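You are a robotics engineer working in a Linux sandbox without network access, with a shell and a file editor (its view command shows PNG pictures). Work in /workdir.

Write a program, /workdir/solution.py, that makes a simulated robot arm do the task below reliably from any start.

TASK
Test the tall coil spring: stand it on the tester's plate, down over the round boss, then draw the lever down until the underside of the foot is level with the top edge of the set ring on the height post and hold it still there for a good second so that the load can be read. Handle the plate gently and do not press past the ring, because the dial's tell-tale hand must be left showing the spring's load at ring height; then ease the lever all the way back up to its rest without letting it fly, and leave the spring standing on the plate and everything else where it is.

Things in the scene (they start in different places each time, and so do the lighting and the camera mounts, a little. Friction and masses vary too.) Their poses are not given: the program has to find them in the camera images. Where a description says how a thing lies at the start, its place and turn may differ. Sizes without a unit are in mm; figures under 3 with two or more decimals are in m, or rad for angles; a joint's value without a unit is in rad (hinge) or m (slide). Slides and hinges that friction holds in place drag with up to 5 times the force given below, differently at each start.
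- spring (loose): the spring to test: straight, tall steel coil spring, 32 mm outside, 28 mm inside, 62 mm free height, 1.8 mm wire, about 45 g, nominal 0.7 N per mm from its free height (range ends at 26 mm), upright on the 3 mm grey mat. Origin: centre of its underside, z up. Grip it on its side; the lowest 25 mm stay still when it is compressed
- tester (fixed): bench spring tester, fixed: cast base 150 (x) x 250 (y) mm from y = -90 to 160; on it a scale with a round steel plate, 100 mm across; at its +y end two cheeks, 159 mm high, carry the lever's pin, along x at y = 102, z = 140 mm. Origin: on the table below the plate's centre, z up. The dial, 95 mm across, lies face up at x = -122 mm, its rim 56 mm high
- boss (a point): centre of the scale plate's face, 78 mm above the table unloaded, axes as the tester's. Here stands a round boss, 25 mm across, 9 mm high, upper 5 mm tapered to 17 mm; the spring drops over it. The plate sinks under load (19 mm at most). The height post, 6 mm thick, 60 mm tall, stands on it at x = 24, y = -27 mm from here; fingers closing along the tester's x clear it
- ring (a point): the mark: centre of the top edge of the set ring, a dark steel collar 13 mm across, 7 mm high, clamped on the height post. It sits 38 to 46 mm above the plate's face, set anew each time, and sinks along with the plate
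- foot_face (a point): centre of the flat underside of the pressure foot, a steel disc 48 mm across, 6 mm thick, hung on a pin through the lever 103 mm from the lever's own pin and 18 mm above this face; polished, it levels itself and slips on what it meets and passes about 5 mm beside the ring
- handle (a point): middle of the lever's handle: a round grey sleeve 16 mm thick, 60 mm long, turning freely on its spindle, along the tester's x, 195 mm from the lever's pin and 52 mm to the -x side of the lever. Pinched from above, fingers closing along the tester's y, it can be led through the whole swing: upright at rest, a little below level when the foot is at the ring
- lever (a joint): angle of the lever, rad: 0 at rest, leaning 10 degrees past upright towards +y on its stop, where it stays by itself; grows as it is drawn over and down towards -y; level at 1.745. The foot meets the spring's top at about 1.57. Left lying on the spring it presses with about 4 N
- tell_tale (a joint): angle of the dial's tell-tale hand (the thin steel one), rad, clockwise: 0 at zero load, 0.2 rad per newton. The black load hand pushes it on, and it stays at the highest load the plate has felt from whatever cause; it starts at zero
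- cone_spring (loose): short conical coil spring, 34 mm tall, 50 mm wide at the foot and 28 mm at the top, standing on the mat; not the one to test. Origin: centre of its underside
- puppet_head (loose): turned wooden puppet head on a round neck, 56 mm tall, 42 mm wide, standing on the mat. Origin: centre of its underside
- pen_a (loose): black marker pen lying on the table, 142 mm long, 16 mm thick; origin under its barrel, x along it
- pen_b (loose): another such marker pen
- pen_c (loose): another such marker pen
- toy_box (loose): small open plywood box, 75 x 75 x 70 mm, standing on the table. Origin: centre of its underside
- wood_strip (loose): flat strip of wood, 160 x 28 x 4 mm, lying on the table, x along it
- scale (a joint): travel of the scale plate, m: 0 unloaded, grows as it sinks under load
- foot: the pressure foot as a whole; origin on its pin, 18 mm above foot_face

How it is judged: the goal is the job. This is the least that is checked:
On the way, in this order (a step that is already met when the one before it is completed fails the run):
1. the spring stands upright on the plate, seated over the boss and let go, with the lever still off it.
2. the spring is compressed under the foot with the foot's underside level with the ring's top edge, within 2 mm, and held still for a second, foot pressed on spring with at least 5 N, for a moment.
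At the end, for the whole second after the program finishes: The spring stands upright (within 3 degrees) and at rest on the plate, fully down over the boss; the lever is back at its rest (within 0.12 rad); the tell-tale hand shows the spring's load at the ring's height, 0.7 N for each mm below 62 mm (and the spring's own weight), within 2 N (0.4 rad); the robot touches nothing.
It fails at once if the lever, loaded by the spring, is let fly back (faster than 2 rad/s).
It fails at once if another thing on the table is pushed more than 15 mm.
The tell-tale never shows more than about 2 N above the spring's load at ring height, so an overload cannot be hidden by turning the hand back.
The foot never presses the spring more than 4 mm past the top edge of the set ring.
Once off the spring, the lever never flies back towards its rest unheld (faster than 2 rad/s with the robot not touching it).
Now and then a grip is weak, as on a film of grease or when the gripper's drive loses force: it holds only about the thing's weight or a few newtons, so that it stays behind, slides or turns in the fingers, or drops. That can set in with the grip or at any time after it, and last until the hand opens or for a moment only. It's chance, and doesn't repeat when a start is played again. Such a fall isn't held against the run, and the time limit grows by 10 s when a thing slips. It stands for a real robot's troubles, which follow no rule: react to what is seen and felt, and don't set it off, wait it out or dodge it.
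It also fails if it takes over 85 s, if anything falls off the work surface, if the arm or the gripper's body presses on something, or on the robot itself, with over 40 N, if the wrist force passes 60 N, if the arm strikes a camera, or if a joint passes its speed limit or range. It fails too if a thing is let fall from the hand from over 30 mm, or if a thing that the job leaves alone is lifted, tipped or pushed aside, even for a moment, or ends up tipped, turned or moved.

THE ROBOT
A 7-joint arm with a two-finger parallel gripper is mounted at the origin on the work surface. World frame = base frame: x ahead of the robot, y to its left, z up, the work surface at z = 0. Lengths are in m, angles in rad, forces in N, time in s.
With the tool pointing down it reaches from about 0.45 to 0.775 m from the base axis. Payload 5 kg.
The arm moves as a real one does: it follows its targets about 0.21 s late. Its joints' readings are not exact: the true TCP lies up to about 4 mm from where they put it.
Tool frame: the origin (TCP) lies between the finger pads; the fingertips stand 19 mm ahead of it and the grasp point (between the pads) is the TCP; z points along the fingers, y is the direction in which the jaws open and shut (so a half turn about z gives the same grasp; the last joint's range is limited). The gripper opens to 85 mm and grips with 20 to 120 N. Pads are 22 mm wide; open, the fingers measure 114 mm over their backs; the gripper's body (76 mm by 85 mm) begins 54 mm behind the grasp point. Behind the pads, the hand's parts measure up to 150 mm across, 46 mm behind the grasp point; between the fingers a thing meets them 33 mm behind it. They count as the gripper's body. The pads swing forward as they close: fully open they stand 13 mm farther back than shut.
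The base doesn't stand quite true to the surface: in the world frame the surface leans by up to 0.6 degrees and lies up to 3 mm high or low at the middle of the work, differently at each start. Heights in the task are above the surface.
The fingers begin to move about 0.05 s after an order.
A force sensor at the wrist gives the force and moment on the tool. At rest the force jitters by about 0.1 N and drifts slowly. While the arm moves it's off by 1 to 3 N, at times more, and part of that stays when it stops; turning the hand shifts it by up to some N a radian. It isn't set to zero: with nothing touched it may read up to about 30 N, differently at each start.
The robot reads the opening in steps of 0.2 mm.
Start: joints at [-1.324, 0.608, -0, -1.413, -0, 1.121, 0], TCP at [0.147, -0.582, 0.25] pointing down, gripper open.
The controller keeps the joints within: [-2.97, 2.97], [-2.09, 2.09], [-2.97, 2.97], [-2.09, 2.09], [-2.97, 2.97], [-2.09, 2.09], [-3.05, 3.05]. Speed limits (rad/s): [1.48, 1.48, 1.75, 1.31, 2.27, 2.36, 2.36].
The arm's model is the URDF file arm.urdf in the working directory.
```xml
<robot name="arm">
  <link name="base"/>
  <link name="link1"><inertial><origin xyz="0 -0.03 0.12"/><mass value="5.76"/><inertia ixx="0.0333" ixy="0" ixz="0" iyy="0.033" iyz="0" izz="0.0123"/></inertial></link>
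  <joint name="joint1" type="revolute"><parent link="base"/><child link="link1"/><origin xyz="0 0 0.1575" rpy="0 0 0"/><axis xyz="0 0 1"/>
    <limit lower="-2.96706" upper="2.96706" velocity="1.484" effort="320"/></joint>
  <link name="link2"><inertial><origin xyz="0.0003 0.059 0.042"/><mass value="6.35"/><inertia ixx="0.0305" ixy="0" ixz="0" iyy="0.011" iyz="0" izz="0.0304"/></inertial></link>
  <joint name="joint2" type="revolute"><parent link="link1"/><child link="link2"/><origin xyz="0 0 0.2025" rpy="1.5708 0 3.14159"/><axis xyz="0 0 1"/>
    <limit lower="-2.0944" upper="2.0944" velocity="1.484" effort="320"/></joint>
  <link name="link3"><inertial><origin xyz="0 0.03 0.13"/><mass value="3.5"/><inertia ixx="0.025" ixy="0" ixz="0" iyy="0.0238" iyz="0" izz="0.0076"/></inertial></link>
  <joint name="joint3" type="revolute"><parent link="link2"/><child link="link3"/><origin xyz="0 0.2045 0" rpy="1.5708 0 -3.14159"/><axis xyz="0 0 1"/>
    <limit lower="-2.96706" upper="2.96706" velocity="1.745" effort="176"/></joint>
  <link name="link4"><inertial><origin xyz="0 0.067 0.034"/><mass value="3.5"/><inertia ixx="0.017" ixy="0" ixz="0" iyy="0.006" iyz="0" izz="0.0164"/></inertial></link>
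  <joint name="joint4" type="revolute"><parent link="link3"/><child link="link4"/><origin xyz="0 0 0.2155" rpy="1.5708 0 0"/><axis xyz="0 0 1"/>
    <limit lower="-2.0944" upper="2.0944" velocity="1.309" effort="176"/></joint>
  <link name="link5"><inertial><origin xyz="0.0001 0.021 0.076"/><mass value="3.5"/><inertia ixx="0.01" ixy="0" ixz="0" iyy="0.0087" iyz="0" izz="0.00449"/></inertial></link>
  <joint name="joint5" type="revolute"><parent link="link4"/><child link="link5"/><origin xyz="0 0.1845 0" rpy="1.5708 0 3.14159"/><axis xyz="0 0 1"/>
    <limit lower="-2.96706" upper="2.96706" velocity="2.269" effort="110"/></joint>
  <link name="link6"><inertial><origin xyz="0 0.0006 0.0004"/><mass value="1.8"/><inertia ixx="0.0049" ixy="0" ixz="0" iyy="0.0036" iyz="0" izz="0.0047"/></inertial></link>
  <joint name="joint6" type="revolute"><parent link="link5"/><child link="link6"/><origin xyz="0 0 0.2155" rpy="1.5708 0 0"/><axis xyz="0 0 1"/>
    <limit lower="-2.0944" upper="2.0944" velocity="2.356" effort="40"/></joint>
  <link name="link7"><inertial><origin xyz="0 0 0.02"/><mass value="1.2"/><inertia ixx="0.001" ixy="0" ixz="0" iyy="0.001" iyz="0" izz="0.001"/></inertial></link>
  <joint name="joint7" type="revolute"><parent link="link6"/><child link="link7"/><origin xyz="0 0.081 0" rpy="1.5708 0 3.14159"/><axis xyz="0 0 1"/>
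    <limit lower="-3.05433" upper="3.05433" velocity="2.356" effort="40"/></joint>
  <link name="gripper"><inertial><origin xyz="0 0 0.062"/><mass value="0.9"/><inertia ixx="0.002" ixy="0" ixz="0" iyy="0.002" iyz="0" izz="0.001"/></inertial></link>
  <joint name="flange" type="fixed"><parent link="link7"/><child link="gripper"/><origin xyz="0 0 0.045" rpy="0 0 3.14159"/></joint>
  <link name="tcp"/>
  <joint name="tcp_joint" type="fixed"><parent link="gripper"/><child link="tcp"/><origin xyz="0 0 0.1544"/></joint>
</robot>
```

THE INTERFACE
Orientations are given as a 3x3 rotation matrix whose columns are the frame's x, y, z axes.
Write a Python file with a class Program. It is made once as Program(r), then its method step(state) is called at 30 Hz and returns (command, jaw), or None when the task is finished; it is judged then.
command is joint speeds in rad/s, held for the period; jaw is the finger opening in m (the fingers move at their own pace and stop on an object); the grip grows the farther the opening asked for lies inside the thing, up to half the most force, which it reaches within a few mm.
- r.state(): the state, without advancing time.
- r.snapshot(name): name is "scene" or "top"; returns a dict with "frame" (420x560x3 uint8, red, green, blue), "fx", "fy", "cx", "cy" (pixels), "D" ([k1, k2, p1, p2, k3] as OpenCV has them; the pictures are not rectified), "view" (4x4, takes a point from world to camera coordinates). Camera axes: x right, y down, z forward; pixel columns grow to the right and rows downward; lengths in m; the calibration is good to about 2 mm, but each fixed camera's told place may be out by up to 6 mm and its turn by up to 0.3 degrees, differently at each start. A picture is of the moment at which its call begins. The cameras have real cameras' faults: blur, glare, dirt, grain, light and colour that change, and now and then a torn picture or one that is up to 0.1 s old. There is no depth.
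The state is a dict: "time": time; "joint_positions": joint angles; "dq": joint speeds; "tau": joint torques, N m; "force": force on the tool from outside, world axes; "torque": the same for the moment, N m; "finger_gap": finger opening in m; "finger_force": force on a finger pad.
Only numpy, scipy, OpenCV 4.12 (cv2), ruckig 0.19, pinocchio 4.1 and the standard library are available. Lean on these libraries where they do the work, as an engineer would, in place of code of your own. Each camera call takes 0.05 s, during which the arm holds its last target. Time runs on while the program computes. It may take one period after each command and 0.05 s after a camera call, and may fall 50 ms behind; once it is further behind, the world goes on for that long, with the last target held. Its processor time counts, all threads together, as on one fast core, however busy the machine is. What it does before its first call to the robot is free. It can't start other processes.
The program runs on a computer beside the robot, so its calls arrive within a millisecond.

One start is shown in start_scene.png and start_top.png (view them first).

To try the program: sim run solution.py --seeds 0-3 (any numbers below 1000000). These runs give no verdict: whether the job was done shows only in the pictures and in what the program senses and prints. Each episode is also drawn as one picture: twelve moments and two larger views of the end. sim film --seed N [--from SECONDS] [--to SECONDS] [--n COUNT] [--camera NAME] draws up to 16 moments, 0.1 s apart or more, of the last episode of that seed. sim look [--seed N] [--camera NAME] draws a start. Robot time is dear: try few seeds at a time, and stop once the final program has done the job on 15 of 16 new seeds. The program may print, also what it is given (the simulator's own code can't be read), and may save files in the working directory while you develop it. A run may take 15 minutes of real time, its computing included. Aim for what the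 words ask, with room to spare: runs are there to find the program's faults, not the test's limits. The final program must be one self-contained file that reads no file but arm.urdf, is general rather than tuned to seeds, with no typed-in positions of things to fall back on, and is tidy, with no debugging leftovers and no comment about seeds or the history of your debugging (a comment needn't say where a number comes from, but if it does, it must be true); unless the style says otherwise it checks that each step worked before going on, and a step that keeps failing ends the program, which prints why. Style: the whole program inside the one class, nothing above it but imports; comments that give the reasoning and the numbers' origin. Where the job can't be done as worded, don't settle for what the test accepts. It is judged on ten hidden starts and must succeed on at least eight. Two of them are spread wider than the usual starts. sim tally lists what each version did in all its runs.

View /workdir/start_scene.png

View /workdir/start_top.png

```bash
cd /workdir; ls -la; sim --help; which sim; nproc; python3 -c "import sys;print(sys.version)"; pip list 2>/dev/null
```

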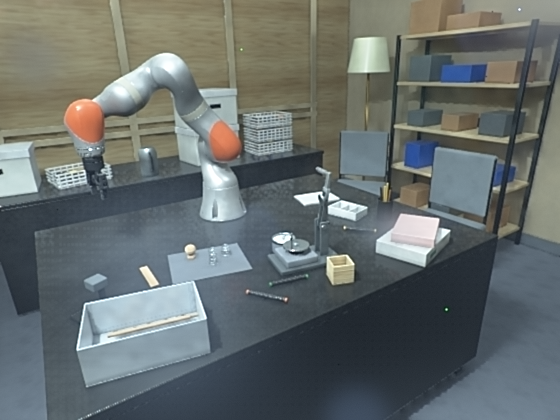

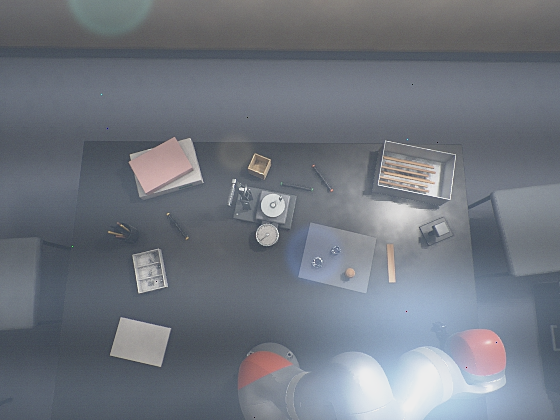

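```text
total 620
drwxr-xr-x  3 agent agent   4096 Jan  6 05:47 .
drwxr-xr-x 23 root  root    4096 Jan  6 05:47 ..
-rw-r--r--  1 agent agent   3293 Jan  1  1970 arm.urdf
drwxr-xr-x  2 agent agent   4096 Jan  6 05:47 pics
-rw-r--r--  1 agent agent 288616 Jan  1  1970 start_scene.png
-rw-r--r--  1 agent agent 327500 Jan  1  1970 start_top.png
usage: sim [-h] {run,look,film,tally} ...

positional arguments:
  {run,look,film,tally}

options:
  -h, --help            show this help message and exit
/bin/sim
4
3.13.15 (main, Aug  5 2026, 12:25:43) [GCC 15.3.0]
```

```bash
cd /workdir; for c in run look film tally; do sim $c --help; done; ls pics; python3 -c "
import cv2
for n,(x0,y0,x1,y1) in dict(scene=(150,155,370,310),top=(205,145,405,300)).items():
    im=cv2.imread(f'start_{n}.png');print(im.shape)
    cv2.imwrite(f'/tmp/z_{n}.png',cv2.resize(im[y0:y1,x0:x1],None,fx=6,fy=6,interpolation=cv2.INTER_CUBIC))
"; python3 -c "import matplotlib" ; which gcc
```

View /tmp/z_scene.png

View /tmp/z_top.png

```text
usage: sim run [-h] [--seeds SEEDS] [--film] program

positional arguments:
  program

options:
  -h, --help     show this help message and exit
  --seeds SEEDS
  --film
usage: sim look [-h] [--seed SEED] [--camera CAMERA]

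options:
  -h, --help       show this help message and exit
  --seed SEED
  --camera CAMERA
usage: sim film [-h] [--seed SEED] [--from START] [--to STOP] [--n N]
                [--camera CAMERA]

options:
  -h, --help       show this help message and exit
  --seed SEED
  --from START
  --to STOP
  --n N
  --camera CAMERA
usage: sim tally [-h] [program]

positional arguments:
  program

options:
  -h, --help  show this help message and exit
(420, 560, 3)
(420, 560, 3)
Traceback (most recent call last):
  File "<string>", line 1, in <module>
    import matplotlib
ModuleNotFoundError: No module named 'matplotlib'
which: no gcc in (/usr/local/sbin:/usr/local/bin:/usr/sbin:/usr/bin:/sbin:/bin)
```

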